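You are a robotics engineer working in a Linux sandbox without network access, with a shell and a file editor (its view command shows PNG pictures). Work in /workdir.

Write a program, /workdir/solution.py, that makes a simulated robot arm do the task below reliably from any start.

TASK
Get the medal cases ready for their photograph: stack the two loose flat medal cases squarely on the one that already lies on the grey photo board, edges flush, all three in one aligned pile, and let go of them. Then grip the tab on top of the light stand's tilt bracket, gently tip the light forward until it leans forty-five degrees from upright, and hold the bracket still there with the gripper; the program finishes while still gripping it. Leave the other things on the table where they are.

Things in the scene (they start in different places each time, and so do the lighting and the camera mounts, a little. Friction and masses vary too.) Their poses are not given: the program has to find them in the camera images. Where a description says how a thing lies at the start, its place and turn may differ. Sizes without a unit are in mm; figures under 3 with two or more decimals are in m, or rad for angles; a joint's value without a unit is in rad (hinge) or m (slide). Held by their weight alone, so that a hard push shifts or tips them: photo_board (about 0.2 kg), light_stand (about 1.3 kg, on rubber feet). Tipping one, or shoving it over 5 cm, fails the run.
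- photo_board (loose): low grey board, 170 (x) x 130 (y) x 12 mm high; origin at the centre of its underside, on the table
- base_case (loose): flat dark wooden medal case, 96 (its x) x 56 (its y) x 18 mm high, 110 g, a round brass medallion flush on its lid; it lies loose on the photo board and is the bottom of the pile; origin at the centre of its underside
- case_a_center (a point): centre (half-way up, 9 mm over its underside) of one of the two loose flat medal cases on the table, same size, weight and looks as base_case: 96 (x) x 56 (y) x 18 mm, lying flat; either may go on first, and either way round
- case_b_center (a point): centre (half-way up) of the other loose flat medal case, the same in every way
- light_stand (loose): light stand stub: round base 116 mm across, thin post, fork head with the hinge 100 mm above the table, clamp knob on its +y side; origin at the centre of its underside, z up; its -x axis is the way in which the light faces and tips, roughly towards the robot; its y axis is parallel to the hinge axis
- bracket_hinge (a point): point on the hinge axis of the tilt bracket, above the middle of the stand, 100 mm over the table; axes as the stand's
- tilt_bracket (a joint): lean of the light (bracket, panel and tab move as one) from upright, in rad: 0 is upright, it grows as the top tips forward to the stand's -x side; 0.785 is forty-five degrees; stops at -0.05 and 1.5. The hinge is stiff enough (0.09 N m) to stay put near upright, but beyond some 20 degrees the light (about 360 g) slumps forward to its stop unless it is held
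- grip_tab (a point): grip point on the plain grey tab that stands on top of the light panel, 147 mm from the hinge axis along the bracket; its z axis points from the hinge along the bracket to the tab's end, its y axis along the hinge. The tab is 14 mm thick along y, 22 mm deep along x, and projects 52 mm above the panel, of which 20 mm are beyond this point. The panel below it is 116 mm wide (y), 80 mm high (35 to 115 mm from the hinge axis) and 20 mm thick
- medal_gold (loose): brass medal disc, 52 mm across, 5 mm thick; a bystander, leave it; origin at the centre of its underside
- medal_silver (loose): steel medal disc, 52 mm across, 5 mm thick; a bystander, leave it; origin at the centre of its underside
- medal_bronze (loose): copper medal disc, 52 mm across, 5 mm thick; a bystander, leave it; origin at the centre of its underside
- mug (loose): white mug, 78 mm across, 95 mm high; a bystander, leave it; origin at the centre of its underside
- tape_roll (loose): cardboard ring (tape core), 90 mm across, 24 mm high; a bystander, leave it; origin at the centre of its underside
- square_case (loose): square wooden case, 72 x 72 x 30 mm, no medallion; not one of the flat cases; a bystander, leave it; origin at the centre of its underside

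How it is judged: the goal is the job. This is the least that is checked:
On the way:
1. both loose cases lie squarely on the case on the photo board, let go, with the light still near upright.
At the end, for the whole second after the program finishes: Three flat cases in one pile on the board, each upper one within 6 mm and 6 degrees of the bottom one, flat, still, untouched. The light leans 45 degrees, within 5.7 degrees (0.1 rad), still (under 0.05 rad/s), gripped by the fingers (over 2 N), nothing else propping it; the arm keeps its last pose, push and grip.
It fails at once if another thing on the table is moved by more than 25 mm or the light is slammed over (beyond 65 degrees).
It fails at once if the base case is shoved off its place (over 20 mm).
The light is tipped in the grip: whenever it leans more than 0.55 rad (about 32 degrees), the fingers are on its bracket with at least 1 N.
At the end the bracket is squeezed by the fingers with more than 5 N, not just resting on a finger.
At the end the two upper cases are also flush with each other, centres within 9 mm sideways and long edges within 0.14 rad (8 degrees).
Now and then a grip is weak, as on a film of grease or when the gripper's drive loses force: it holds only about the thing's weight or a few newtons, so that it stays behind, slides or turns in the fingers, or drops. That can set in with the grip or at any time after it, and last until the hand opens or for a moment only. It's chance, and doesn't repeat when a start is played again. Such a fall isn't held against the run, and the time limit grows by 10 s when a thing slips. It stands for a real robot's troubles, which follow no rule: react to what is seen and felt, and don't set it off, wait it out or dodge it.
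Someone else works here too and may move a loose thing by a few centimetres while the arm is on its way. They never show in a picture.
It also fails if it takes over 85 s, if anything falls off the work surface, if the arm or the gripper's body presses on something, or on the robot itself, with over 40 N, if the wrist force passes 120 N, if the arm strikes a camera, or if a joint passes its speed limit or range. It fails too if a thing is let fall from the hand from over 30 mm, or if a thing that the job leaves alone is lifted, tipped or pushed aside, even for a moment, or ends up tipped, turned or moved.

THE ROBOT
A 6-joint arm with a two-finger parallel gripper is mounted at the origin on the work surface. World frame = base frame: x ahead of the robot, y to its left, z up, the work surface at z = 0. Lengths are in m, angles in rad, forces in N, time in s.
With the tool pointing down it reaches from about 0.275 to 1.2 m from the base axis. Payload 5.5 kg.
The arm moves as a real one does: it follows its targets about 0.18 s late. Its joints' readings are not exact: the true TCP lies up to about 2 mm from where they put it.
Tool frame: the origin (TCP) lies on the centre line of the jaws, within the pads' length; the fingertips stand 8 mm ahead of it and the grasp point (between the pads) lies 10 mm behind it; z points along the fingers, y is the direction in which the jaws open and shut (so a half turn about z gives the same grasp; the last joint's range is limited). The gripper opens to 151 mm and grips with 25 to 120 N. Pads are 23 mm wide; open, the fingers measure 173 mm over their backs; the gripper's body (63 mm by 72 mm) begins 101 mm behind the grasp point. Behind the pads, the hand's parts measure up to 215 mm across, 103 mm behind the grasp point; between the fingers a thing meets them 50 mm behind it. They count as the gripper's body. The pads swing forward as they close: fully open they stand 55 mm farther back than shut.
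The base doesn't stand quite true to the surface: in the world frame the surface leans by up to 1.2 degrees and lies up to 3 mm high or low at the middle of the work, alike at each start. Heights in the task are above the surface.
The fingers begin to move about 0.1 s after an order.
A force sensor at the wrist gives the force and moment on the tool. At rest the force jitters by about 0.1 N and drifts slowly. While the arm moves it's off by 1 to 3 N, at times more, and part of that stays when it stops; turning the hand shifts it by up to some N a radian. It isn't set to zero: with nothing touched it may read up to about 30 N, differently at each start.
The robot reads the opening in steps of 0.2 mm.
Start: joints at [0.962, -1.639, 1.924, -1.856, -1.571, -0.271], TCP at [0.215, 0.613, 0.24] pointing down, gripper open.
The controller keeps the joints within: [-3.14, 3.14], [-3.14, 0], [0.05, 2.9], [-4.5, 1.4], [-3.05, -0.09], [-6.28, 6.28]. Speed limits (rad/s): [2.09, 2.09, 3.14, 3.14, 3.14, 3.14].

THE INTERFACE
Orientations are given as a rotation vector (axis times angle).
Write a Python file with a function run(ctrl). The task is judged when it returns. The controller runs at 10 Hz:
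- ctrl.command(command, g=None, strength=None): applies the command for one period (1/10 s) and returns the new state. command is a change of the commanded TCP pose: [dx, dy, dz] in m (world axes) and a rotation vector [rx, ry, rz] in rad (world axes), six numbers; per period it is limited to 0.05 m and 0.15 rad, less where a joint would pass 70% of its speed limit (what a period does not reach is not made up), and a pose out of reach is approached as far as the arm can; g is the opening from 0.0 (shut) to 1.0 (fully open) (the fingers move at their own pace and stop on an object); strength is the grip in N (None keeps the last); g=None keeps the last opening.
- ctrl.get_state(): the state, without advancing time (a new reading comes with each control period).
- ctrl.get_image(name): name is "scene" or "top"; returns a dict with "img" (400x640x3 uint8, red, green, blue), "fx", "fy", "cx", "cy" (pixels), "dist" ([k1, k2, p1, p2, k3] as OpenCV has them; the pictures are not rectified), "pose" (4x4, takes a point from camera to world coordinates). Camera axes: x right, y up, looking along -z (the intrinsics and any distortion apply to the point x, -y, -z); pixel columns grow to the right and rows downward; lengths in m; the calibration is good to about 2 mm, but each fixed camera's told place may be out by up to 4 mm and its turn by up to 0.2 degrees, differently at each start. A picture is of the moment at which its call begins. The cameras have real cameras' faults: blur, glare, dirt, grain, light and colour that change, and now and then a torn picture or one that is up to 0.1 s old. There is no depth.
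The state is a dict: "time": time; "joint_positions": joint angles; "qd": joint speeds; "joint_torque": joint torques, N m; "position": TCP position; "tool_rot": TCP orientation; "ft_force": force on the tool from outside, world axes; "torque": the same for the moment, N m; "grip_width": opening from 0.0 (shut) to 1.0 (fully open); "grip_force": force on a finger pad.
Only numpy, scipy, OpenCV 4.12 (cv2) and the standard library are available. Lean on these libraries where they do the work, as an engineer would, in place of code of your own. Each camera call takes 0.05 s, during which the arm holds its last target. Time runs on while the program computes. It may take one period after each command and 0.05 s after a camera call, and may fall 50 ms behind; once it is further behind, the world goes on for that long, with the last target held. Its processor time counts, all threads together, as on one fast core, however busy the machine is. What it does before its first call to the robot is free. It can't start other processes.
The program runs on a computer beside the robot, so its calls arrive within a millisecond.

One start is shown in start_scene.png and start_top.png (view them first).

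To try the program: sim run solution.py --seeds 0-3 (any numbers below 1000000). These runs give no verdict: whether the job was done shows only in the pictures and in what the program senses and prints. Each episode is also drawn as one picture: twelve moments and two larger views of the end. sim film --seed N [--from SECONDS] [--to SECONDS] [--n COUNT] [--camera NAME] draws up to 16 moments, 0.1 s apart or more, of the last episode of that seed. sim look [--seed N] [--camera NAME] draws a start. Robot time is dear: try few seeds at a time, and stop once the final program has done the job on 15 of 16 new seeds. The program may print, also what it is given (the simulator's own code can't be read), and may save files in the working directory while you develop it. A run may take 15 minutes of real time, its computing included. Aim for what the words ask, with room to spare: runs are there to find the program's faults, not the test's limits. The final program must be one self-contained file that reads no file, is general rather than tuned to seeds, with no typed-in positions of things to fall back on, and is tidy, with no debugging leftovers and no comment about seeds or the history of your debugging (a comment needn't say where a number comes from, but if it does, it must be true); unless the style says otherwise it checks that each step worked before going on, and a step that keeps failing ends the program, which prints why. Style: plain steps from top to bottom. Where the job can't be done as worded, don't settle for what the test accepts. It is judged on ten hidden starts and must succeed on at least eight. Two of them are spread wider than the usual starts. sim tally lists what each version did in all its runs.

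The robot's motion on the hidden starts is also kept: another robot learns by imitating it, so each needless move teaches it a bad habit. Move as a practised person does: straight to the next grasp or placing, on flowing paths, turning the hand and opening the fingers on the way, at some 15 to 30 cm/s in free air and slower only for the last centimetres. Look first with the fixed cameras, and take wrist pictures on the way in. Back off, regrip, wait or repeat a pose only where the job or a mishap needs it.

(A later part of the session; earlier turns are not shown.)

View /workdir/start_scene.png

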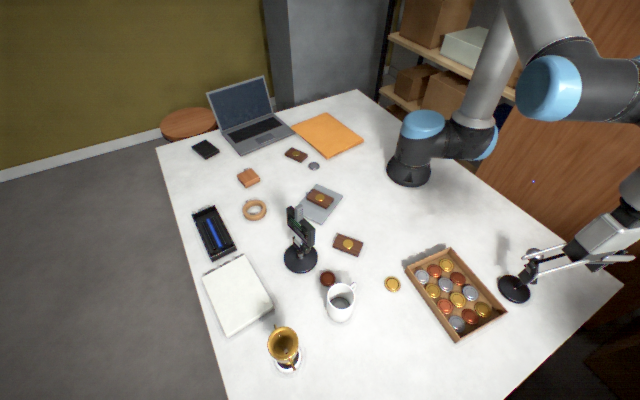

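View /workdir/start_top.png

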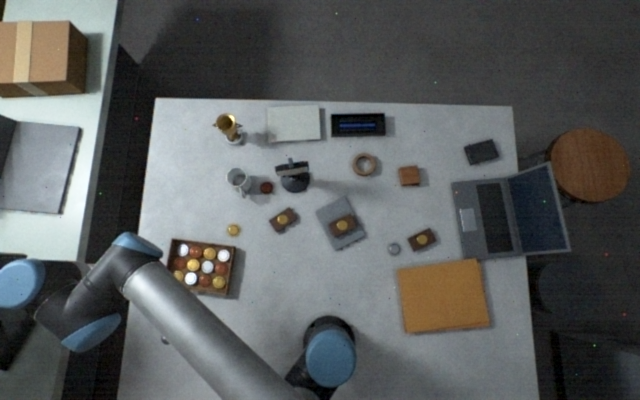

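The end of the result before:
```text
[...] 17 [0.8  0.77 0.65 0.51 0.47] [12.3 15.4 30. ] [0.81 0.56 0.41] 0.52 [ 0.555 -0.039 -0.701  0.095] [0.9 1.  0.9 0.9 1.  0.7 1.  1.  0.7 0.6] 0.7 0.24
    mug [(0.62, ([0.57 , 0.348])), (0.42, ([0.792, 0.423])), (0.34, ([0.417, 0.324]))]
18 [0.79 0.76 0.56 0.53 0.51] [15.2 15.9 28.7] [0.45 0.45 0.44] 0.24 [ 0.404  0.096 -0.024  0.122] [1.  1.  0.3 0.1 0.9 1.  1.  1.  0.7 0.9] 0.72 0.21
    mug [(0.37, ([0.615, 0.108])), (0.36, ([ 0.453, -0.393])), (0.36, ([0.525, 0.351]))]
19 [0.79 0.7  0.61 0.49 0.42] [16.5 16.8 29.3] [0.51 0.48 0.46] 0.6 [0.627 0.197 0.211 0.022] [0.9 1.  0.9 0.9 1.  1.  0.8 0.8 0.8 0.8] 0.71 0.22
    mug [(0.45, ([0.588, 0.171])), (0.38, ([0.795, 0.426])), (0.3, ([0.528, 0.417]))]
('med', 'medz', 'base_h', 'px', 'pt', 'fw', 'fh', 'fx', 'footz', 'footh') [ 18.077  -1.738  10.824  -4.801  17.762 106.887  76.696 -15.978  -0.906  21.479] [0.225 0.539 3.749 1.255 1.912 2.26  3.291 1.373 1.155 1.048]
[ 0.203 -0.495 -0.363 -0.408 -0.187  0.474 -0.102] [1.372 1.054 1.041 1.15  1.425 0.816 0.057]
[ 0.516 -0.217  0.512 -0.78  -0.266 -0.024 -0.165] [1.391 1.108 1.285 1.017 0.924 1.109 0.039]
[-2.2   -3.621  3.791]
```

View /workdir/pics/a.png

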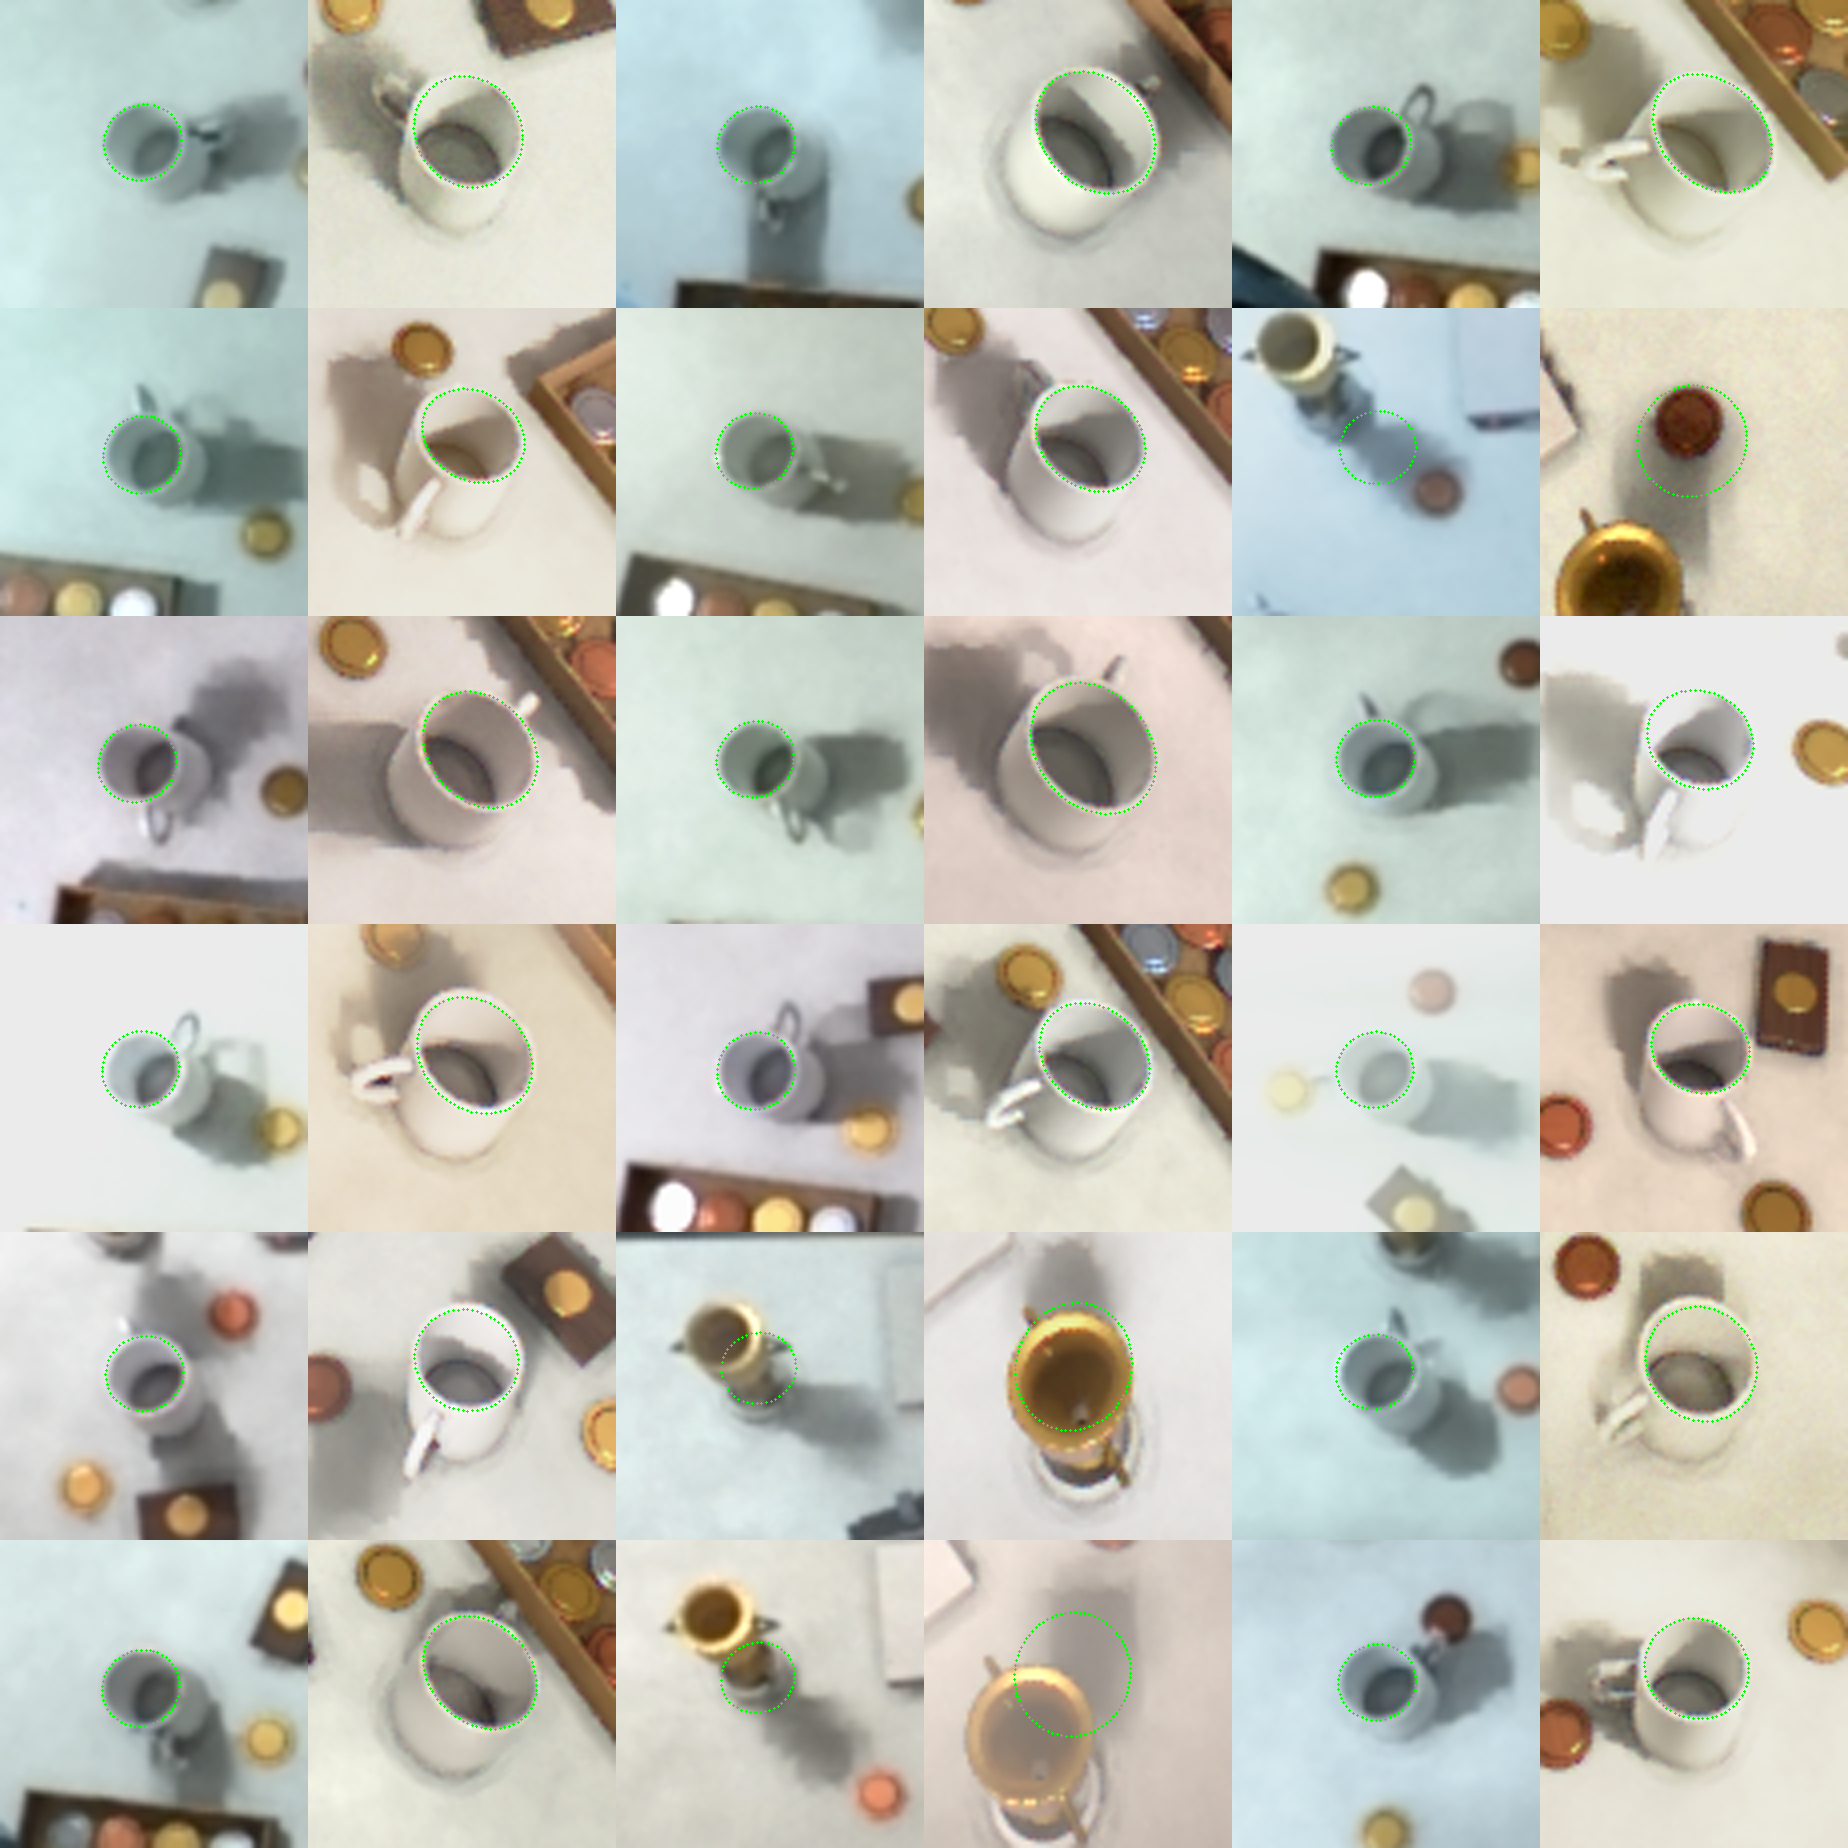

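```bash
cd /workdir; cat > solution.py <<'E'
"""Stack two medal cases on a third, then tip the light to 45 degrees and hold it.

Things are found by fitting the outlines of simple 3D shapes to edges in the two
fixed cameras, whose poses are first corrected against the robot's own foot.
The job itself is in run(), at the end of the file.
"""
import itertools

import cv2
import numpy as np
from scipy.interpolate import BPoly
from scipy.optimize import least_squares
from scipy.spatial.transform import Rotation

cv2.setNumThreads(1)

# The cell: the work surface is z = a + b x + c y, as touched with the fingertips.
SURFACE = (-0.0005, 0.0014, -0.012)
WORK_X, WORK_Y = (0.24, 0.80), (-0.56, 0.56)
PERIOD = 0.1

# The things.
CASE = np.array([0.096, 0.056, 0.018])
BOARD_HEIGHT = 0.012
HINGE_HEIGHT = 0.100
TAB_RADIUS = 0.147
TAB_THICKNESS = 0.014
MUG_RADIUS, MUG_HEIGHT, MUG_HANDLE = 0.039, 0.095, 0.026
GOAL_LEAN = np.pi / 4
SAFE_LEAN = 0.1             # the light stays put by itself at this lean

# The hand and its motion.
FULL_OPENING = 0.151
FINGER_LINK = 0.080
GRIP = 30.0
JAW_ROOM = 0.020            # opening beyond the width of what is to be gripped
GRIP_DEPTH = 0.0135         # fingertips below the lid of a gripped case
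FINAL_PITCH = 0.3           # lean of the hand when the light is at its goal
SPEED, ACCELERATION, TURN_RATE = 0.30, 0.7, 1.3
CLEARANCE = 0.035
FLUSH_SHIFT, FLUSH_TURN = 0.004, 0.07

UP = np.array([0.0, 0.0, 1.0])
DOWNWARD = np.diag([1.0, -1.0, -1.0])
LEVEL = Rotation.from_rotvec([SURFACE[2], -SURFACE[1], 0]).as_matrix()


class Failure(Exception):
    """A step of the job could not be done."""


# ---------------------------------------------------------------- geometry

def turn(axis, angle):
    c, s = np.cos(angle), np.sin(angle)
    return np.array({"x": [[1, 0, 0], [0, c, -s], [0, s, c]],
                     "y": [[c, 0, s], [0, 1, 0], [-s, 0, c]],
                     "z": [[c, -s, 0], [s, c, 0], [0, 0, 1]]}[axis])


def turn_between(a, b):
    return Rotation.from_matrix(b @ a.T).as_rotvec()


def turned(rot, rotvec):
    return Rotation.from_rotvec(rotvec).as_matrix() @ rot


def limited(vector, length):
    return vector * min(1.0, length / (np.linalg.norm(vector) + 1e-12))


def surface_z(x, y):
    return SURFACE[0] + SURFACE[1] * x + SURFACE[2] * y


def above_table(x, y, height):
    return np.array([x, y, surface_z(x, y)]) + LEVEL[:, 2] * height


CUBE = np.array(list(itertools.product((-0.5, 0.5), (-0.5, 0.5), (0, 1))))
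CIRCLE = np.array([turn("z", a)[:, 0] for a in np.arange(32) * np.pi / 16])
BALL = np.array([v / np.linalg.norm(v) for v in itertools.product((-1, 0, 1), repeat=3) if any(v)])
CUBE_GRID = np.array([np.prod(1 - abs(CUBE - p), axis=1) for p in itertools.product(
    (-0.5, 0, 0.5), (-0.5, 0, 0.5), (0, 1 / 3, 2 / 3, 1))])


def box(size, x=0.0, y=0.0, z=0.0):
    """Corners of a box, given the centre of its underside."""
    return CUBE * size + [x, y, z]


def cylinder(radius, bottom, top):
    return np.vstack([CIRCLE * radius + UP * bottom, CIRCLE * radius + UP * top])


def distance_to_box(points, corners):
    outside = np.maximum(corners.min(0) - points, points - corners.max(0))
    return np.linalg.norm(np.maximum(outside, 0), axis=-1) + np.minimum(outside.max(-1), 0)


def distance_to_cylinder(points, centre, radius, height):
    side = np.linalg.norm(points[..., :2] - centre[:2], axis=-1) - radius
    over = points[..., 2] - height
    return np.hypot(np.maximum(side, 0), np.maximum(over, 0)) + np.minimum(np.maximum(side, over), 0)


# ------------------------------------------------------------------ shapes
# A shape is a list of (vertices, kind): a DARK convex solid, a BRIGHT flat patch,
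# or a BLANK solid that has no outline of its own but spoils those that it overlaps.

DARK, BRIGHT, BLANK = 1, -1, 0
PANEL = box([0.020, 0.116, 0.080], x=-0.005, z=0.035)
PANEL_FACE = box([0, 0.107, 0.075], x=-0.016, z=0.0375)[[0, 1, 3, 2]]
TAB = box([0.022, TAB_THICKNESS, 0.052], z=0.115)
MEDALLION = CIRCLE * 0.018 - UP * 0.0015    # it shows a little lower than the lid


def case_frame(pose):
    """Centre of the lid and axes, from (x, y, yaw, lid height, pitch, roll)."""
    x, y, yaw, height, pitch, roll = pose
    return above_table(x, y, height), LEVEL @ turn("z", yaw) @ turn("y", pitch) @ turn("x", roll)


def bracket_frame(pose):
    """Hinge point and axes of the bracket, from the stand's (x, y, yaw, lean)."""
    x, y, yaw, lean = pose
    return above_table(x, y, HINGE_HEIGHT), LEVEL @ turn("z", yaw) @ turn("y", -lean)


def case_shape(pose):
    lid, axes = case_frame(pose)
    return [(box(CASE, z=-CASE[2]) @ axes.T + lid, DARK), (MEDALLION @ axes.T + lid, BRIGHT)]


def stand_base_shape(pose):
    return [(cylinder(0.058, 0, 0.011) @ LEVEL.T + above_table(pose[0], pose[1], 0), DARK)]


def stand_shape(pose):
    hinge, axes = bracket_frame(pose)
    fork = box([0.03, 0.06, 0.07], z=-0.03) @ turn("z", pose[2]).T + hinge
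    light = [(PANEL, DARK), (TAB, DARK), (PANEL_FACE, BRIGHT)]
    return stand_base_shape(pose) + [(fork, BLANK)] + [(v @ axes.T + hinge, k) for v, k in light]


def mug_rim_shape(pose):
    return [(CIRCLE * (MUG_RADIUS - 0.003) + above_table(*pose, MUG_HEIGHT), DARK)]


def robot_foot_shape(_):
    return [(cylinder(0.095, 0, 0.021), DARK), (cylinder(0.08, 0.09, 0.25), BLANK)]


def vertices(shape):
    return np.vstack([v for v, _ in shape])


def fingertip_reach(opening):
    """How far the fingertips stand ahead of the TCP."""
    return 0.008 - FINGER_LINK + np.sqrt(FINGER_LINK ** 2 - opening ** 2 / 4)


def hand_solids(opening):
    """Boxes and wedges that enclose the hand, in the tool frame."""
    tip, half = fingertip_reach(opening), opening / 2
    solids = [box([0.064, 0.076, 0.13], z=-0.23), box([0.08, 0.08, 0.05], z=-0.275)]
    for side in (-1, 1):
        root = box([0.04, 0.032, 0], y=side * 0.016, z=-0.135)
        knuckle = box([0.04, 0.032, 0], y=side * (half + 0.016), z=tip - 0.06)
        pad_top = box([0.024, 0.012, 0], y=side * (half + 0.006), z=tip - 0.035)
        for back, front in ((root, knuckle), (knuckle, pad_top), (pad_top, pad_top + UP * 0.035)):
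            solids.append(np.where(CUBE[:, 2:] == 0, back, front))
    return solids


def arm_solids(joints):
    """Capsules that enclose the arm's links, in the world frame."""
    links = [(0.1807, 0, 1), (0, -0.6127, 0), (0, -0.5716, 0), (0.174, 0, 1), (0.12, 0, -1), (0.1166, 0, 0)]
    origin, axes, o, z = np.zeros(3), turn("z", np.pi), [], []
    for angle, (along, across, twist) in zip(joints, links):
        axes = axes @ turn("z", angle)
        origin = origin + axes @ [across, 0, along]
        axes = axes @ turn("x", twist * np.pi / 2)
        o.append(origin)
        z.append(axes[:, 2])
    capsules = [(o[0], o[0] + 0.2 * z[0], 0.10), (o[0] + 0.176 * z[0], o[1] + 0.176 * z[0], 0.075),
                (o[1] + 0.03 * z[0], o[1] + 0.19 * z[0], 0.085), (o[1] + 0.04 * z[0], o[2] + 0.04 * z[0], 0.06),
                (o[2] + 0.02 * z[0], o[3], 0.065), (o[3] - 0.02 * z[3], o[4], 0.065),
                (o[4] - 0.02 * z[4], o[5], 0.06)]
    return [np.vstack([a + BALL * r, b + BALL * r]) for a, b, r in capsules]


# ------------------------------------------------------------------ vision

# Expected size of a camera's errors: place, turn, and shift of dark-bright edges in pixels.
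CAMERA_SLACK = np.array([0.002] * 3 + [0.0018] * 3 + [0.3])


def sample(image, pixels):
    return cv2.remap(image, pixels.astype(np.float32), None, cv2.INTER_CUBIC, borderMode=cv2.BORDER_REPLICATE)


class View:
    """The picture of one camera, with its corrected pose and a mask of what is hidden."""

    def __init__(self, shots, correction):
        self.shot = shots[0]
        greys = [s["img"].astype(np.float32) @ np.float32([0.4, 0.45, 0.15]) for s in shots]
        self.grey = cv2.GaussianBlur(np.median(greys, axis=0) if len(greys) > 1 else greys[0], (0, 0), 0.6)
        gx, gy = (cv2.Sobel(self.grey, cv2.CV_32F, *order, scale=1 / 8) for order in ((1, 0), (0, 1)))
        contrast = cv2.dilate(cv2.magnitude(gx, gy), np.ones((5, 5))) + 2
        self.gradient = cv2.merge([gx / contrast, gy / contrast])
        self.hidden = np.zeros(self.grey.shape, np.uint8)
        self.correct(correction)

    def correct(self, correction):
        self.correction = correction
        self.eye = self.shot["pose"][:3, 3] + correction[:3]
        self.axes = turned(self.shot["pose"][:3, :3], correction[3:6]) @ DOWNWARD

    def project(self, points):
        shot, local = self.shot, (points - self.eye) @ self.axes
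        xy = np.clip(local[..., :2] / np.maximum(local[..., 2:], 0.01), -2, 2)
        r2 = (xy ** 2).sum(-1, keepdims=True)
        k1, k2, _, _, k3 = shot["dist"]
        return xy * (1 + r2 * (k1 + r2 * (k2 + r2 * k3))) * [shot["fx"], shot["fy"]] + [shot["cx"], shot["cy"]]

    def hide(self, solids):
        for solid in solids:
            hull = cv2.convexHull(np.round(self.project(solid)).astype(np.int32))
            cv2.fillConvexPoly(self.hidden, hull, 1)
            cv2.polylines(self.hidden, [hull], True, 1, 2)
        self.gradient[self.hidden > 0] = 0

    def shows(self, pixels):
        u, v = np.clip(np.round(pixels).astype(int), 0, np.array(self.hidden.shape[::-1]) - 1).T
        return self.hidden[v, u] == 0

    def outline(self, shape):
        """Points along a shape's outline: their vertex weights, pixels, dark-to-bright normals and parts."""
        corners = self.project(vertices(shape))
        starts = np.cumsum([0] + [len(v) for v, _ in shape])
        weights, normals, parts, solids = [], [], [], []
        for part, (v, kind) in enumerate(shape):
            if kind == BRIGHT and np.cross(v[1] - v[0], v[2] - v[1]) @ (self.eye - v[0]) < 0:
                continue
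            own = corners[starts[part]:starts[part + 1]].astype(np.float32)
            a = starts[part] + cv2.convexHull(own, returnPoints=False).ravel()
            b = np.roll(a, -1)
            sides = corners[b] - corners[a]
            lengths = np.linalg.norm(sides, axis=1) + 1e-9
            outward = sides[:, ::-1] * [1, -1] / lengths[:, None]
            if kind != BRIGHT:
                solids.append((part, outward, (outward * corners[a]).sum(1)))
            if kind != BLANK:
                run_up = np.r_[0, np.cumsum(lengths)]
                along = np.arange(0.5, run_up[-1], 1.2)
                side = np.searchsorted(run_up, along) - 1
                share = (along - run_up[side]) / lengths[side]
                keep = (np.minimum(share, 1 - share) * lengths[side] > 1) | (len(v) > len(CUBE))
                side, share, unit = side[keep], share[keep, None], np.eye(len(corners))
                weights.append(unit[a[side]] * (1 - share) + unit[b[side]] * share)
                normals.append(outward[side] * kind)
                parts.append(np.full(len(side), part))
        weights, normals, parts = np.vstack(weights), np.vstack(normals), np.concatenate(parts)
        pixels = self.project(weights @ vertices(shape))
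        bright = np.array([kind == BRIGHT for _, kind in shape])[parts]
        keep = np.all([bright | (parts == part) | ((pixels @ outward.T - offsets).max(1) > 1)
                       for part, outward, offsets in solids], axis=0)
        return weights[keep], pixels[keep], normals[keep], parts[keep]

    def match(self, shape, anchor, places):
        """How well the edges agree with the shape when its anchor is moved to each place of a grid."""
        _, pixels, normals, parts = self.outline(shape)
        weight = 1 / (np.bincount(parts)[parts] + 10)
        corner = np.floor(pixels.min(0))
        u, v = np.round(pixels - corner).astype(int).T
        template = np.zeros((v.max() + 1, u.max() + 1, 2), np.float32)
        np.add.at(template, (v, u), normals * (weight / weight.sum())[:, None])
        shifts = self.project(places) - self.project(anchor)
        low, high = np.floor(shifts.min((0, 1))) - 2, np.ceil(shifts.max((0, 1))) + 3
        size = (high - low + template.shape[1::-1]).astype(int)
        window = cv2.warpAffine(self.gradient, np.c_[np.eye(2), -corner - low], size.tolist(), flags=cv2.INTER_NEAREST)
        return sample(cv2.matchTemplate(window, template, cv2.TM_CCORR), shifts - low)


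class Edges:
    """The edges that one view shows within some pixels of a shape's outline."""

    def __init__(self, view, shape, reach):
        weights, pixels, normals, _ = view.outline(shape)
        offsets = np.arange(-reach - 0.5, reach + 0.6, 0.25)
        profiles = sample(view.grey, pixels[:, None] + offsets[:, None] * normals[:, None])
        slopes = profiles[:, 4:] - profiles[:, :-4]
        steepest = slopes.argmax(1)
        inner = np.clip(steepest, 1, slopes.shape[1] - 2)
        before, peak, after = (slopes[np.arange(len(inner)), inner + k] for k in (-1, 0, 1))
        offset = offsets[inner + 2] + 0.125 * (before - after) / np.minimum(before - 2 * peak + after, -1e-6)
        shown = view.shows(pixels)
        found = shown & (steepest == inner) & (peak > max(2, 0.2 * np.median(peak)))
        self.view, self.total, self.shown = view, len(pixels), shown.sum()
        self.weights, self.normals = weights[found], normals[found]
        self.pixels = (pixels + offset[:, None] * normals)[found]
        self.trust = np.sqrt(np.minimum(peak[found] / max(np.percentile(peak, 70), 2), 1))

    def misfit(self, points):
        gap = self.view.project(self.weights @ points) - self.pixels
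        return (gap * self.normals).sum(1) + self.view.correction[6]


class Thing:
    """A shape at a pose; slack says how freely a fit may change each number of the pose."""

    def __init__(self, shape_of, pose, slack):
        self.shape_of, self.pose, self.slack = shape_of, np.array(pose, float), np.array(slack, float)
        self.shown = 0.0        # share of the outline that was in view at the last fit
        self.support = 0.0      # share of that which lay on edges
        self.sightings = 0      # pictures on which the pose rests
        self.rumour = None      # a new pose, seen only once so far

    def at(self, pose):
        return Thing(self.shape_of, pose, self.slack)

    def solids(self):
        return [v for v, kind in self.shape_of(self.pose) if kind != BRIGHT]


def fit(views, things, cameras_too=False, reaches=(2.5, 1.5)):
    """Move the things, and if asked the cameras, until the outlines lie on the edges."""
    cameras = views if cameras_too else []
    start = np.concatenate([t.pose for t in things] + [np.zeros(7) for _ in cameras])
    slack = np.concatenate([t.slack for t in things] + [CAMERA_SLACK for _ in cameras])
    now = np.concatenate([t.pose for t in things] + [v.correction for v in cameras])
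    cuts = np.cumsum([len(t.pose) for t in things] + [7] * len(cameras))
    free = slack > 0

    def apply(change):
        values = start.copy()
        values[free] += change * slack[free]
        pieces = np.split(values, cuts)
        for thing, pose in zip(things, pieces):
            thing.pose = pose
        for view, correction in zip(cameras, pieces[len(things):]):
            view.correct(correction)
        return [vertices(t.shape_of(t.pose)) for t in things]

    def residuals(change):
        misfits = np.concatenate([e.misfit(points) * e.trust
                                  for points, found in zip(apply(change), edges) for e in found])
        return np.r_[np.sign(misfits) * 0.4 * np.sqrt(np.log1p((misfits / 0.4) ** 2)), 0.6 * change]

    change = (now - start)[free] / slack[free]
    for reach in reaches:
        edges = [[Edges(v, t.shape_of(t.pose), reach) for v in views] for t in things]
        change = least_squares(residuals, change, max_nfev=5).x
        fitted = apply(change)
    for thing, points, found in zip(things, fitted, edges):
        shown = sum(e.shown for e in found)
        thing.shown = shown / sum(e.total for e in found)
        thing.support = sum((abs(e.misfit(points)) < 0.7).sum() for e in found) / max(shown, 1)


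def search(views, thing, guesses, height, reach, count=1):
    """Slide the thing over a square about each guessed pose; return its best distinct matches."""
    steps = np.arange(-reach, reach + 1e-9, 0.003)
    peaks = []
    for guess in guesses:
        x, y = np.meshgrid(guess[0] + steps, guess[1] + steps)
        places = np.dstack([x, y, surface_z(x, y) + height])
        anchor = np.r_[guess[:2], surface_z(*guess[:2]) + height]
        score = np.mean([v.match(thing.shape_of(guess), anchor, places) for v in views], axis=0)
        for at in zip(*np.nonzero((score == cv2.dilate(score, np.ones((21, 21)))) & (score > 0.1))):
            peaks.append((score[at], np.r_[x[at], y[at], guess[2:]]))
    best = []
    for _, pose in sorted(peaks, key=lambda peak: -peak[0]):
        if all(np.linalg.norm(pose[:2] - other.pose[:2]) > 0.04 for other in best):
            best.append(thing.at(pose))
        if len(best) == count:
            break
    return best


def best_fits(views, candidates):
    for candidate in candidates:
        fit(views, [candidate])
    return sorted(candidates, key=lambda c: -c.support * min(c.shown, 0.5))


def work_area_cells(size):
    return list(itertools.product(*(np.arange(low + size / 2, high, size) for low, high in (WORK_X, WORK_Y))))


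def follow(view, thing, variants, height):
    """Bring a thing's pose up to date. A jump is believed once two pictures agree on it."""
    seen = thing.at(thing.pose if thing.rumour is None else thing.rumour)
    fit([view], [seen])
    if seen.shown < 0.3:
        return
    if seen.support < 0.65:
        matches = best_fits([view], search([view], thing, thing.pose + variants, height, 0.066))
        if not matches or matches[0].shown < 0.3 or matches[0].support < max(0.65, seen.support + 0.1):
            thing.rumour = None
            return
        seen = matches[0]

    def agrees(pose):
        return np.linalg.norm(seen.pose[:2] - pose[:2]) < 0.004 and np.all(abs(seen.pose - pose)[2:] < 0.08)

    if thing.rumour is not None and agrees(thing.rumour):
        thing.pose, thing.sightings, thing.rumour = (seen.pose + thing.rumour) / 2, 2, None
    elif agrees(thing.pose):
        thing.sightings += 1
        thing.pose, thing.rumour = thing.pose + (seen.pose - thing.pose) / thing.sightings, None
    else:
        thing.rumour = seen.pose


# --------------------------------------------------------------- the robot

class Robot:
    """Keeps the commanded pose and the latest readings."""

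    def __init__(self, ctrl):
        self.ctrl = ctrl
        self.state = ctrl.get_state()
        self.goal_pos, self.goal_rot = self.pos, self.rot
        self.home = self.pos, self.rot
        self.step = np.zeros(6)
        self.forces = [self.state["ft_force"]] * 6

    @property
    def pos(self):
        return np.array(self.state["position"])

    @property
    def rot(self):
        return Rotation.from_rotvec(self.state["tool_rot"]).as_matrix()

    @property
    def opening(self):
        return self.state["grip_width"] * FULL_OPENING

    @property
    def jolt(self):
        """Change of the wrist force over the last half second."""
        return self.forces[-1] - np.mean(self.forces[-6:-3], axis=0)

    def solids(self):
        hand = [s @ self.rot.T + self.pos for s in hand_solids(self.opening)]
        return hand + arm_solids(self.state["joint_positions"])

    def command(self, pos=None, rot=None, opening=None):
        shift = np.zeros(3) if pos is None else limited(pos - self.goal_pos, 0.04)
        twist = np.zeros(3) if rot is None else limited(turn_between(self.goal_rot, rot), 0.145)
        self.step = np.r_[shift, twist]
        self.state = self.ctrl.command(self.step, None if opening is None else opening / FULL_OPENING, GRIP)
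        self.goal_pos, self.goal_rot = self.goal_pos + shift, turned(self.goal_rot, twist)
        self.forces = self.forces[1:] + [self.state["ft_force"]]

    def brake(self):
        step = self.step
        for share in (0.6, 0.25, 0.0):
            self.command(self.goal_pos + step[:3] * share, turned(self.goal_rot, step[3:] * share))

    def ease_off(self, distance):
        """Stop pushing: take the target back to where the hand is, and a little upwards."""
        self.command(self.pos + UP * distance)

    def close(self):
        """Shut the fingers and wait until they have stopped."""
        for period in range(15):
            before = self.opening
            self.command(opening=0.0)
            if self.state["grip_force"] > 0.6 * GRIP or (period > 2 and abs(self.opening - before) < 0.0005):
                return

    def open(self, opening):
        """Open the fingers and wait until they are clear of what they held."""
        for _ in range(10):
            self.command(opening=opening)
            if self.opening > opening - JAW_ROOM * 0.7:
                return


# --------------------------------------------------------------- the table

FLAT_CASE = [0.01, 0.01, 0.2, 0, 0, 0]
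FALLEN_CASE = [0.01, 0.01, 0.2, 0.015, 0.2, 0.2]
CASE_YAWS = np.radians(np.arange(0, 180, 12))
CASE_VARIANTS = np.array([[0, 0, yaw, 0, 0, 0] for yaw in CASE_YAWS - CASE_YAWS[7]])
STAND_VARIANTS = np.array([[0, 0, yaw, 0] for yaw in np.linspace(-0.36, 0.36, 7)])
WELL_SEEN = 12


class Table:
    """Where the things are, kept up to date from the cameras."""

    def __init__(self, robot):
        self.robot = robot
        self.corrections = {"top": np.zeros(7), "scene": np.zeros(7)}
        self.camera = "top"
        self.stand = self.mug = None
        self.pile, self.loose = [], []
        self.held = None

    def view(self, name, shots=1):
        view = View([self.robot.ctrl.get_image(name) for _ in range(shots)], self.corrections[name])
        view.hide(self.robot.solids())
        return view

    def tall_solids(self):
        return self.stand.solids() + [cylinder(MUG_RADIUS, 0, MUG_HEIGHT) + above_table(*self.mug.pose, 0)]

    def survey(self):
        """Correct the cameras and find the stand, the mug and the three cases."""
        views = top, scene = [View([self.robot.ctrl.get_image(name) for _ in range(3)], correction)
                              for name, correction in self.corrections.items()]
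        foot = Thing(robot_foot_shape, [], [])
        fit(views, [foot], cameras_too=True, reaches=(4, 2))

        cells = work_area_cells(0.112)
        bases = search([scene], Thing(stand_base_shape, [0, 0], [0.01] * 2), cells, 0, 0.057, count=3)
        x, y = best_fits(views, bases)[0].pose
        stand = Thing(stand_shape, np.zeros(4), [0.01, 0.01, 0.2, 0.1])
        yaw = search(views, stand, [[x, y, a, lean] for a in np.arange(-1.2, 1.3, 0.15)
                                    for lean in (0.04, 0.16)], 0, 0.003)[0].pose[2]
        self.stand = best_fits(views, [stand.at([x, y, yaw, lean]) for lean in (0.02, 0.1, 0.18)])[0]
        self.mug = best_fits(views, search(views, Thing(mug_rim_shape, [0, 0], [0.01] * 2),
                                           cells, MUG_HEIGHT, 0.057, count=4))[0]

        cases = self.find_cases(views, work_area_cells(0.28), 0.141, count=5)[:3]
        if len(cases) < 3 or min(t.support for t in cases + [self.stand]) < 0.45:
            return False
        cases.sort(key=lambda case: -case.pose[3])
        for case, support in zip(cases, (BOARD_HEIGHT, 0, 0)):
            case.pose[3:], case.slack = [support + CASE[2], 0, 0], np.array(FLAT_CASE)
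        scene.hide(self.tall_solids()[1:])
        fit(views, [foot, self.stand] + cases, cameras_too=True)
        for thing in cases + [self.stand]:
            thing.sightings = WELL_SEEN
        self.corrections = {"top": top.correction, "scene": scene.correction}
        self.pile, self.loose = cases[:1], cases[1:]
        return True

    @staticmethod
    def find_cases(views, cells, reach, count):
        """Cases at any height, picked out by the top camera and fitted in both; the likeliest first."""
        case = Thing(case_shape, np.zeros(6), [0.01, 0.01, 0.2, 0.015, 0, 0])
        guesses = [[x, y, yaw, 0.024, 0, 0] for x, y in cells for yaw in CASE_YAWS]
        return best_fits(views, search(views[:1], case, guesses, 0.024, reach, count))

    def glance(self, subject):
        """Take one picture, with a camera that sees the subject, and follow the things in it."""
        view = self.view(self.camera)
        if self.held is not None:
            view.hide([self.held @ self.robot.rot.T + self.robot.pos])
        follow(view, self.stand, STAND_VARIANTS, 0)
        view.hide(self.tall_solids())
        for case in self.pile[-1:] + [c for c in self.loose if c is subject]:
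            follow(view, case, CASE_VARIANTS, case.pose[3])
        self.camera = "scene" if self.camera == "top" else "top"

    def in_doubt(self):
        return any(thing.rumour is not None for thing in self.pile[-1:] + self.loose + [self.stand])

    def next_place(self):
        """The pose that a case must take to lie squarely on the pile."""
        return self.pile[0].pose + [0, 0, 0, len(self.pile) * CASE[2], 0, 0]

    def add_to_pile(self):
        below = [(solid, BLANK) for case in self.pile for solid in case.solids()[:1]]
        self.pile.append(Thing(lambda pose: case_shape(pose) + below, self.next_place(), FLAT_CASE))

    def pile_is_askew(self):
        error = self.pile[-1].pose - self.pile[0].pose
        askew = np.linalg.norm(error[:2]) > FLUSH_SHIFT or abs(np.sin(error[2])) > FLUSH_TURN
        return askew and self.pile[-1].sightings >= 2

    def clearance(self, points, mug_radius=MUG_RADIUS + MUG_HANDLE):
        """Distance from the stand and the mug to the nearest of each set of points."""
        hinge, axes = bracket_frame(self.stand.pose)
        local = (points - hinge) @ axes
        return np.min([distance_to_box(local, PANEL), distance_to_box(local, TAB),
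                       distance_to_cylinder(points, hinge, 0.058, 0.015),
                       distance_to_cylinder(points, hinge, 0.045, 0.135),
                       distance_to_cylinder(points, self.mug.pose, mug_radius, MUG_HEIGHT)], axis=0).min(-1)


# ------------------------------------------------------------------ motion

def hand_points(opening, held=None):
    return np.vstack([CUBE_GRID @ s for s in hand_solids(opening) + ([] if held is None else [held])])


def plan_path(robot, table, goal_pos, goal_rot, opening, lead_in):
    """The shortest clear arc that leaves upwards and comes down on the goal.

    Returns closely spaced positions and, for each, the share of the hand's turn that is done.
    """
    start, twist = robot.goal_pos, turn_between(robot.goal_rot, goal_rot)
    low = start[2] < 0.09
    a = start + UP * (max(0.012, 0.035 - start[2]) if low else 0)
    b = goal_pos + UP * lead_in
    sideways = limited(np.cross(b - a, UP) * 10, 1.0)
    middle = (a[2] + b[2]) / 2
    arcs = []
    for rise, fall, bulge in itertools.product((0, 0.07, 0.16, 0.3), (0, 0.07, 0.16, 0.3),
                                               (0, 0.15, -0.15, 0.3, -0.3, 0.5, -0.5)):
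        over_a = np.r_[a[:2], max(a[2] + 0.04 * low, middle) + rise]
        over_b = np.r_[b[:2], max(b[2] + 0.04, middle) + fall]
        arcs.append([a, over_a, (over_a + over_b) / 2 + sideways * bulge, over_b, b])
    phase = np.linspace(0, 1, 121)
    arcs = BPoly(np.swapaxes(arcs, 0, 1)[:, None], [0, 1])(phase).swapaxes(0, 1)
    lengths = np.linalg.norm(np.diff(arcs, axis=1), axis=2).sum(1)
    share = phase ** 2 * (3 - 2 * phase)

    rots = Rotation.from_rotvec(share[::6, None] * twist).as_matrix() @ robot.goal_rot
    hand = hand_points(opening, table.held) @ rots.transpose(0, 2, 1)
    best, best_cost = None, np.inf
    for index in np.argsort(lengths):
        if lengths[index] > best_cost:
            break
        stops = arcs[index, ::6]
        room = table.clearance(hand + stops[:, None])
        wanted = np.minimum(CLEARANCE, np.minimum(room[0] + 0.2 * np.linalg.norm(stops - a, axis=1),
                                                  room[-1] + 0.2 * np.linalg.norm(stops - b, axis=1)))
        radii = np.linalg.norm(stops[:, :2], axis=1)
        cramped = max(0, min(0.33, radii[0], radii[-1]) - radii.min())
        cost = lengths[index] + 25 * (max(0, (wanted - room).max()) + cramped)
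        if cost < best_cost:
            best, best_cost = arcs[index], cost
    path = np.vstack([np.linspace(start, a, 15)[:-1], best, np.linspace(b, goal_pos, 40)[1:]])
    share = np.r_[np.zeros(14), share, np.ones(39)]
    moving = np.r_[True, np.linalg.norm(np.diff(path, axis=0), axis=1) > 1e-7]
    return path[moving], share[moving]


def speed_limits(path, along, angles, creep):
    """The fastest speed at each point of a path, for its bends, the hand's turn and a soft arrival."""
    heading = np.gradient(path, along, axis=0)
    bend = np.linalg.norm(np.gradient(heading, along, axis=0), axis=1)
    limits = np.min([np.full(len(path), SPEED), np.maximum(np.sqrt(1.2 / (bend + 1e-6)), 0.08),
                     TURN_RATE / (np.gradient(angles, along) + 1e-6),
                     0.012 + 4.0 * np.maximum(along[-1] - along - creep, 0)], axis=0)
    for i in reversed(range(len(path) - 1)):
        limits[i] = min(limits[i], np.sqrt(limits[i + 1] ** 2 + 2 * ACCELERATION * (along[i + 1] - along[i])))
    return limits


def travel(robot, table, subject, goal_of, opening, give_up, lead_in=0.03, creep=0.0):
    """Take the hand to goal_of(), which follows the subject as the cameras see it on the way.

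    Returns "arrived", "touched" when the hand meets something, or "gave up".
    """
    start_rot, (goal_pos, goal_rot) = robot.goal_rot, goal_of()
    twist = turn_between(start_rot, goal_rot)
    path, share = plan_path(robot, table, goal_pos, goal_rot, opening or robot.opening, lead_in)
    along = np.r_[0, np.cumsum(np.linalg.norm(np.diff(path, axis=0), axis=1))]
    limits = speed_limits(path, along, share * np.linalg.norm(twist), creep)
    done, speed, detour = 0.0, 0.0, np.zeros(6)
    for period in range(200):
        pos, rot = goal_of()
        behind = np.r_[pos - goal_pos, turn_between(goal_rot, rot)] - detour
        detour += np.r_[limited(behind[:3] * 0.5, 0.01), limited(behind[3:] * 0.5, 0.05)]
        unsettled = np.linalg.norm(behind[:3]) > 0.003 or np.linalg.norm(behind[3:]) > 0.05
        halt = along[-1] - lead_in if unsettled or subject.rumour is not None else np.inf
        for _ in range(5):
            speed = min(speed + ACCELERATION * PERIOD / 5, np.interp(done, along, limits), 5 * max(halt - done, 0))
            done = min(done + speed * PERIOD / 5, along[-1])
        part = np.interp(done, along, share)
        robot.command(np.array([np.interp(done, along, column) for column in path.T]) + part * detour[:3],
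                      turned(turned(start_rot, part * twist), part * detour[3:]), opening)
        left = along[-1] - done
        if left < lead_in + 0.02 and robot.jolt[2] > 6:
            robot.ease_off(0.0005)
            return "touched"
        if give_up():
            robot.brake()
            return "gave up"
        if left == 0:
            return "arrived"
        if done > 0.03 and left > 0.012 and (period % 3 == 0 or table.in_doubt()):
            table.glance(subject)
    return "gave up"


# --------------------------------------------------------------- the steps

def nearest_half_turn(robot, rot):
    """Of the two hand orientations that give the same grip, the one that needs less turning."""
    def cost(option):
        twist = turn_between(robot.goal_rot, option)
        return np.linalg.norm(twist) + 10 * (abs(robot.state["joint_positions"][5] - twist[2]) > 4.2)
    return min((0.0, np.pi), key=lambda angle: cost(rot @ turn("z", angle)))


def case_grip(pose, width, angle):
    """TCP pose that holds a case, with the hand turned by angle from the case's own axes."""
    lid, axes = case_frame(pose)
    return lid + axes[:, 2] * (fingertip_reach(width) - GRIP_DEPTH), axes @ DOWNWARD @ turn("z", angle)


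def choose_grip(robot, table, case):
    """Grip across the case, unless the mug or the stand leaves more room for a grip along it."""
    def room(width, angle):
        grips = [case_grip(pose, width, angle) for pose in (case.pose, table.next_place())]
        points = np.vstack([hand_points(width + JAW_ROOM) @ rot.T + pos for pos, rot in grips])
        return min(table.clearance(points, MUG_RADIUS), table.clearance(points) + 0.01, 0.012)

    width, angle = (CASE[0], np.pi / 2) if room(CASE[0], np.pi / 2) > room(CASE[1], 0) + 0.005 else (CASE[1], 0)
    return width, angle + nearest_half_turn(robot, case_grip(case.pose, width, angle)[1])


def pick_up(robot, table, case, width, angle):
    """Go to the case and grip it. Returns whether it is in the fingers."""
    tilted_or_raised = case.pose[3] > CASE[2] + 0.002 or np.any(case.pose[4:])
    outcome = travel(robot, table, case, lambda: case_grip(case.pose, width, angle), width + JAW_ROOM,
                     table.pile_is_askew, creep=0.008 * tilted_or_raised)
    if outcome == "gave up":
        return False
    robot.close()
    if abs(robot.opening - width) < 0.004:
        return True
    print("missed the case")
    robot.open(width + JAW_ROOM)
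    find_again(robot, table, case)
    return False


def see_held_case(table, pose):
    """The pose of the gripped case while it rests on something, or None if it can't be made out."""
    view = table.view("scene")
    view.hide(table.tall_solids())
    below = [(case.solids()[0], BLANK) for case in table.pile if pose[3] > case.pose[3]]
    seen = Thing(lambda p: case_shape(p) + below, pose, FLAT_CASE)
    fit([view], [seen])
    return seen.pose if seen.shown > 0.3 and seen.support > 0.7 else None


def touch_down(robot):
    """Lower the held case the last millimetres. Returns whether it came to rest on something."""
    for _ in range(16):
        robot.command(robot.goal_pos - UP * 0.0005)
        if robot.jolt[2] > 2.5:
            robot.ease_off(0.0)
            return True
    return False


def put_on_pile(robot, table, case, width, angle):
    """Carry the gripped case to the pile, set it down and let go."""
    def goal():
        pos, rot = case_grip(table.next_place(), width, angle)
        return pos + UP * 0.001, rot

    def dropped():
        return robot.opening < width - 0.006

    see_held_case(table, case.pose)
    table.loose.remove(case)
    table.held = vertices(case_shape(case.pose)[:1])
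    table.held = (table.held - robot.pos) @ robot.rot
    angle += nearest_half_turn(robot, goal()[1])
    outcome = travel(robot, table, table.pile[-1], goal, None, dropped, lead_in=0.02)
    resting = outcome == "touched" or (outcome == "arrived" and touch_down(robot))
    table.held = None
    if dropped():
        print("the case slipped from the fingers")
        table.loose.append(case)
        robot.open(width + JAW_ROOM)
        find_again(robot, table, case)
    elif resting:
        see_held_case(table, table.next_place())
        robot.open(width + JAW_ROOM)
        table.add_to_pile()
    else:
        raise Failure("the pile is not under the held case")


def find_again(robot, table, case):
    raise Failure("lost")


def tab_grip(stand_pose, angle):
    """TCP pose that holds the tab. The hand leans back from the bracket, so it ends up near vertical."""
    hinge, axes = bracket_frame(stand_pose)
    rot = axes @ turn("y", GOAL_LEAN - FINAL_PITCH) @ DOWNWARD @ turn("z", angle)
    return hinge + axes[:, 2] * TAB_RADIUS + rot[:, 2] * 0.010, rot


def reach_for_tab(robot, table):
    """Bring the open fingers about the tab. Returns whether they got there."""
    angle = nearest_half_turn(robot, tab_grip(table.stand.pose, 0)[1])
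    return travel(robot, table, table.stand, lambda: tab_grip(table.stand.pose, angle),
                  TAB_THICKNESS + 2 * JAW_ROOM, table.pile_is_askew, lead_in=0.04) == "arrived"


def tip_light(robot, table):
    """Grip the tab and swing it about the hinge, giving way to forces that would shift the stand."""
    robot.command()
    unloaded = robot.forces[-1]
    robot.close()
    pose = table.stand.pose.copy()
    angle = nearest_half_turn(robot, tab_grip(pose, 0)[1])
    give, rate = robot.goal_pos - tab_grip(pose, angle)[0], 0.0
    for period in range(60):
        left = GOAL_LEAN - pose[3]
        rate = min(rate + 0.1, 0.45, 3.5 * left + 0.03)
        pose[3] += min(rate * PERIOD, left)
        axes = bracket_frame(pose)[1]
        load = (robot.forces[-1] - unloaded) @ axes * [0, 1, 1]
        give += axes @ limited(np.sign(load) * np.maximum(abs(load) - 2.5, 0) * 0.00004, 0.001)
        pos, rot = tab_grip(pose, angle)
        robot.command(pos + give, rot)
        if left < 1e-6:
            break
    for _ in range(4):
        robot.command()
    seen = table.stand.at(pose)
    fit([table.view(name) for name in table.corrections], [seen])
    return True


def run(ctrl):
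    robot = Robot(ctrl)
    table = Table(robot)
    try:
        if not any(table.survey() for _ in range(3)):
            raise Failure("could not find the three cases and the light stand")
        for _ in range(10):
            if table.pile_is_askew():
                print("the top case is not flush")
                table.loose.insert(0, table.pile.pop())
            if table.loose:
                case = min(table.loose, key=lambda c: np.linalg.norm(c.pose[:2] - robot.pos[:2]) - 10 * c.pose[3])
                width, angle = choose_grip(robot, table, case)
                if pick_up(robot, table, case, width, angle):
                    put_on_pile(robot, table, case, width, angle)
            elif reach_for_tab(robot, table):
                break
        tip_light(robot, table)
    except Failure as failure:
        print("stopped:", failure)
E
cat > wrap.py <<'E'

# ---- dev wrapper
import pickle, time, os
np.set_printoptions(precision=4, suppress=True, linewidth=200)
_run, _fit, _follow, _travel, _see, _td = run, fit, follow, travel, see_held_case, touch_down
LOG = dict(cmd=[], img=[], fits=[], ev=[]); ST = {}
class Proxy:
    def __init__(s, c): s.c = c; s.s = c.get_state()
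    def get_state(s): return s.c.get_state()
    def command(s, d, g=None, strength=None):
        if 'hook' in ST: g = ST['hook'](s.s, g)
        s.s = s.c.command(d, g, strength); LOG['cmd'].append((np.array(d), g, s.s)); return s.s
    def get_image(s, n):
        i = s.c.get_image(n); LOG['img'].append((n, s.s, i)); return i
def now(): return round(ST['p'].s['time'], 2)
def fit(views, things, **k):
    _fit(views, things, **k)
    ST['last'] = things[-1]
    LOG['fits'].append((now(), len(LOG['img']) - 1, len(views), [(t.pose.copy(), t.shown, t.support) for t in things]))
def follow(view, thing, *a):
    p = thing.pose.copy(); _follow(view, thing, *a)
    if thing.rumour is not None or np.linalg.norm(p[:2] - thing.pose[:2]) > .004:
        print('  ', now(), LOG['img'][-1][0], 'RUMOUR' if thing.rumour is not None else 'MOVED', p[:4], ((thing.pose if thing.rumour is None else thing.rumour) - p)[:4], round(ST['last'].shown, 2), round(ST['last'].support, 2))
def travel(robot, table, *a, **k):
    t = now(); ST['r'], ST['t'] = robot, table
    if not ST.get('s'): ST['s'] = 1; print('stand', table.stand.pose, 'mug', table.mug.pose, 'cases', [c.pose[:3] for c in table.pile + table.loose])
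    o = _travel(robot, table, *a, **k)
    top = table.pile[-1]
    print(t, now(), o, 'pile err', ((top.pose - table.pile[0].pose)[:3] * [1e3, 1e3, 57.3]).round(1), top.sightings, 'open', round(robot.opening * 1e3)); return o
def see_held_case(table, pose, *a):
    o = _see(table, pose, *a); r = ST['r']; l = ST['last']
    print('   held h', round(pose[3], 3), 'vs pose', ((l.pose - pose)[:3] * [1e3, 1e3, 57.3]).round(1), 'in tool', ((case_frame(l.pose)[0] - r.pos) @ r.rot * 1e3).round(1), 'cmd-pos', ((r.goal_pos - r.pos) * 1e3).round(1), round(l.shown, 2), round(l.support, 2), 'grip', round(r.state['grip_force'], 1), round(r.opening * 1e3, 1))
    return o
def run(ctrl):
    ST['p'] = p = Proxy(ctrl)
    try: _run(p)
    finally:
        print('end', now(), ST['last'].pose, round(ST['last'].shown, 2), round(ST['last'].support, 2), 'grip', round(p.s['grip_force'], 1), round(p.s['grip_width'] * 151, 1))
        if 't' in ST: t = ST['t']; LOG['tab'] = dict(corr=t.corrections, stand=t.stand.pose, pile=[c.pose for c in t.pile], mug=t.mug.pose)
        k = '%d' % int(LOG['img'][0][2]['pose'][0, 3] * 1e7)
        pickle.dump(LOG, open('/workdir/logs/k%s.pkl' % k, 'wb')); print('KEY', k)
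E
cat > dev.sh <<'E'
#!/bin/bash
cd /workdir; mkdir -p logs; cat solution.py wrap.py $2 > dev.py; sim run dev.py --seeds $1 > log.txt 2>&1
python3 - <<'P'
import re,os
t=open('log.txt').read()
for s,k in re.findall(r'seed (\d+):.*?KEY (\d+)',t,re.S):
    if os.path.exists('logs/k%s.pkl'%k): os.rename('logs/k%s.pkl'%k,'logs/s%s.pkl'%s)
print(re.sub(r'\s*KEY \d+|array|np.float64|\(forces smoothed.*?\)','',t))
P
E
chmod +x dev.sh
cat > t3.py <<'E'
from solution import *
import pickle,time
np.set_printoptions(precision=3,suppress=True,linewidth=200)
class C:
    def __init__(s,d): s.d=d;s.i=0
    def get_state(s): return s.d['state']
    def get_image(s,n): s.i+=1;return s.d[n][s.i%4]
F=[]
for s in range(20):
    r=Robot(C(pickle.load(open('data/s%02d.pkl'%s,'rb'))));t=Table(r);t0=time.process_time();ok=t.survey();t1=time.process_time()
    if not ok: print(s,'FAIL');continue
    g=[choose_grip(r,t,c)[0] for c in t.loose];t2=time.process_time();t.glance(t.loose[0]);t.glance(t.loose[0])
    print(s,t.stand.pose,t.mug.pose,np.array([x.support for x in [t.mug,t.stand]+t.pile+t.loose]).round(2),t.pile[0].pose[:2],np.array(g),round(t1-t0,2),round(time.process_time()-t2,3),t.in_doubt())
    F.append(np.r_[t.corrections['top'],t.corrections['scene']])
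print(np.mean(F,0)*1e3,np.std(F,0)*1e3,sep='\n')
E
OMP_NUM_THREADS=1 python3 t3.py
```

```text
0 [ 0.58   0.155 -0.21   0.019] [0.58 0.42] [0.58 0.89 0.91 0.82 0.99] [ 0.457 -0.075] [0.056 0.056] 1.49 0.085 False
1 [0.54  0.118 0.039 0.053] [0.476 0.508] [0.6  0.96 0.74 0.99 0.99] [ 0.536 -0.073] [0.056 0.056] 1.66 0.166 False
2 [0.548 0.01  0.17  0.096] [0.45  0.539] [0.53 0.94 0.75 0.89 0.96] [ 0.402 -0.237] [0.056 0.056] 1.67 0.16 False
3 [0.655 0.174 0.187 0.186] [0.445 0.383] [0.58 0.96 0.87 0.81 0.88] [ 0.525 -0.184] [0.056 0.056] 1.65 0.123 False
4 [ 0.672 -0.033  0.394  0.185] [0.459 0.474] [0.77 0.91 0.81 0.88 0.82] [ 0.481 -0.039] [0.056 0.056] 1.78 0.089 False
5 [ 0.636 -0.017 -0.233  0.055] [0.505 0.418] [0.59 0.91 0.84 0.92 0.88] [0.466 0.002] [0.056 0.056] 1.6 0.107 False
6 [ 0.614  0.112 -0.149  0.025] [0.469 0.511] [0.82 0.92 0.73 0.9  0.88] [ 0.498 -0.147] [0.056 0.056] 1.72 0.159 False
7 [ 0.599  0.059 -0.529  0.031] [0.505 0.51 ] [0.76 0.93 0.84 0.9  0.83] [ 0.481 -0.089] [0.056 0.056] 1.7 0.13 False
8 [0.679 0.118 0.324 0.029] [0.527 0.356] [0.48 0.91 0.86 0.91 0.93] [ 0.415 -0.112] [0.056 0.056] 1.71 0.121 False
9 [ 0.662  0.011 -0.284  0.149] [0.453 0.068] [0.4  0.94 0.79 0.89 0.94] [ 0.424 -0.04 ] [0.056 0.096] 1.8 0.161 False
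10 [ 0.664  0.045 -0.395  0.159] [0.444 0.463] [0.66 0.94 0.82 0.96 0.96] [ 0.431 -0.055] [0.056 0.056] 1.57 0.087 False
11 [0.627 0.041 0.471 0.037] [0.495 0.321] [0.5  0.89 0.83 0.83 0.91] [ 0.424 -0.174] [0.056 0.056] 1.69 0.068 False
12 [0.643 0.108 0.507 0.175] [0.772 0.381] [0.34 0.88 0.87 0.94 0.91] [ 0.466 -0.083] [0.056 0.056] 1.75 0.083 False
13 [0.611 0.218 0.27  0.149] [0.561 0.396] [0.7  0.9  0.82 0.93 0.92] [ 0.43  -0.016] [0.056 0.056] 1.55 0.111 False
14 [0.651 0.174 0.439 0.171] [0.614 0.402] [0.58 0.94 0.79 0.91 0.95] [ 0.425 -0.135] [0.056 0.056] 1.65 0.069 False
15 [0.561 0.18  0.048 0.178] [0.448 0.475] [0.64 0.85 0.86 0.95 0.92] [ 0.46  -0.048] [0.056 0.056] 1.58 0.101 False
16 [0.64  0.119 0.21  0.061] [0.509 0.442] [0.59 0.9  0.76 0.99 0.94] [ 0.463 -0.021] [0.056 0.056] 1.24 0.136 False
17 [ 0.554 -0.039 -0.699  0.084] [0.572 0.344] [0.68 0.97 0.76 0.99 0.96] [ 0.503 -0.19 ] [0.056 0.056] 1.52 0.135 False
18 [0.653 0.136 0.056 0.125] [0.563 0.407] [0.57 0.93 0.8  0.99 0.93] [ 0.503 -0.064] [0.056 0.056] 1.71 0.162 False
19 [0.627 0.197 0.212 0.016] [0.528 0.41 ] [0.58 0.91 0.88 0.8  0.99] [0.496 0.06 ] [0.096 0.056] 1.75 0.114 False
[   0.133   -0.459   -0.437   -0.521   -0.079    0.436 -120.698    0.358   -0.412    0.485   -0.699    0.067    0.104 -154.33 ]
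[ 1.303  1.013  1.055  1.179  1.449  0.802 44.918  1.315  1.048  1.272  1.037  1.347  1.188 34.533]
```

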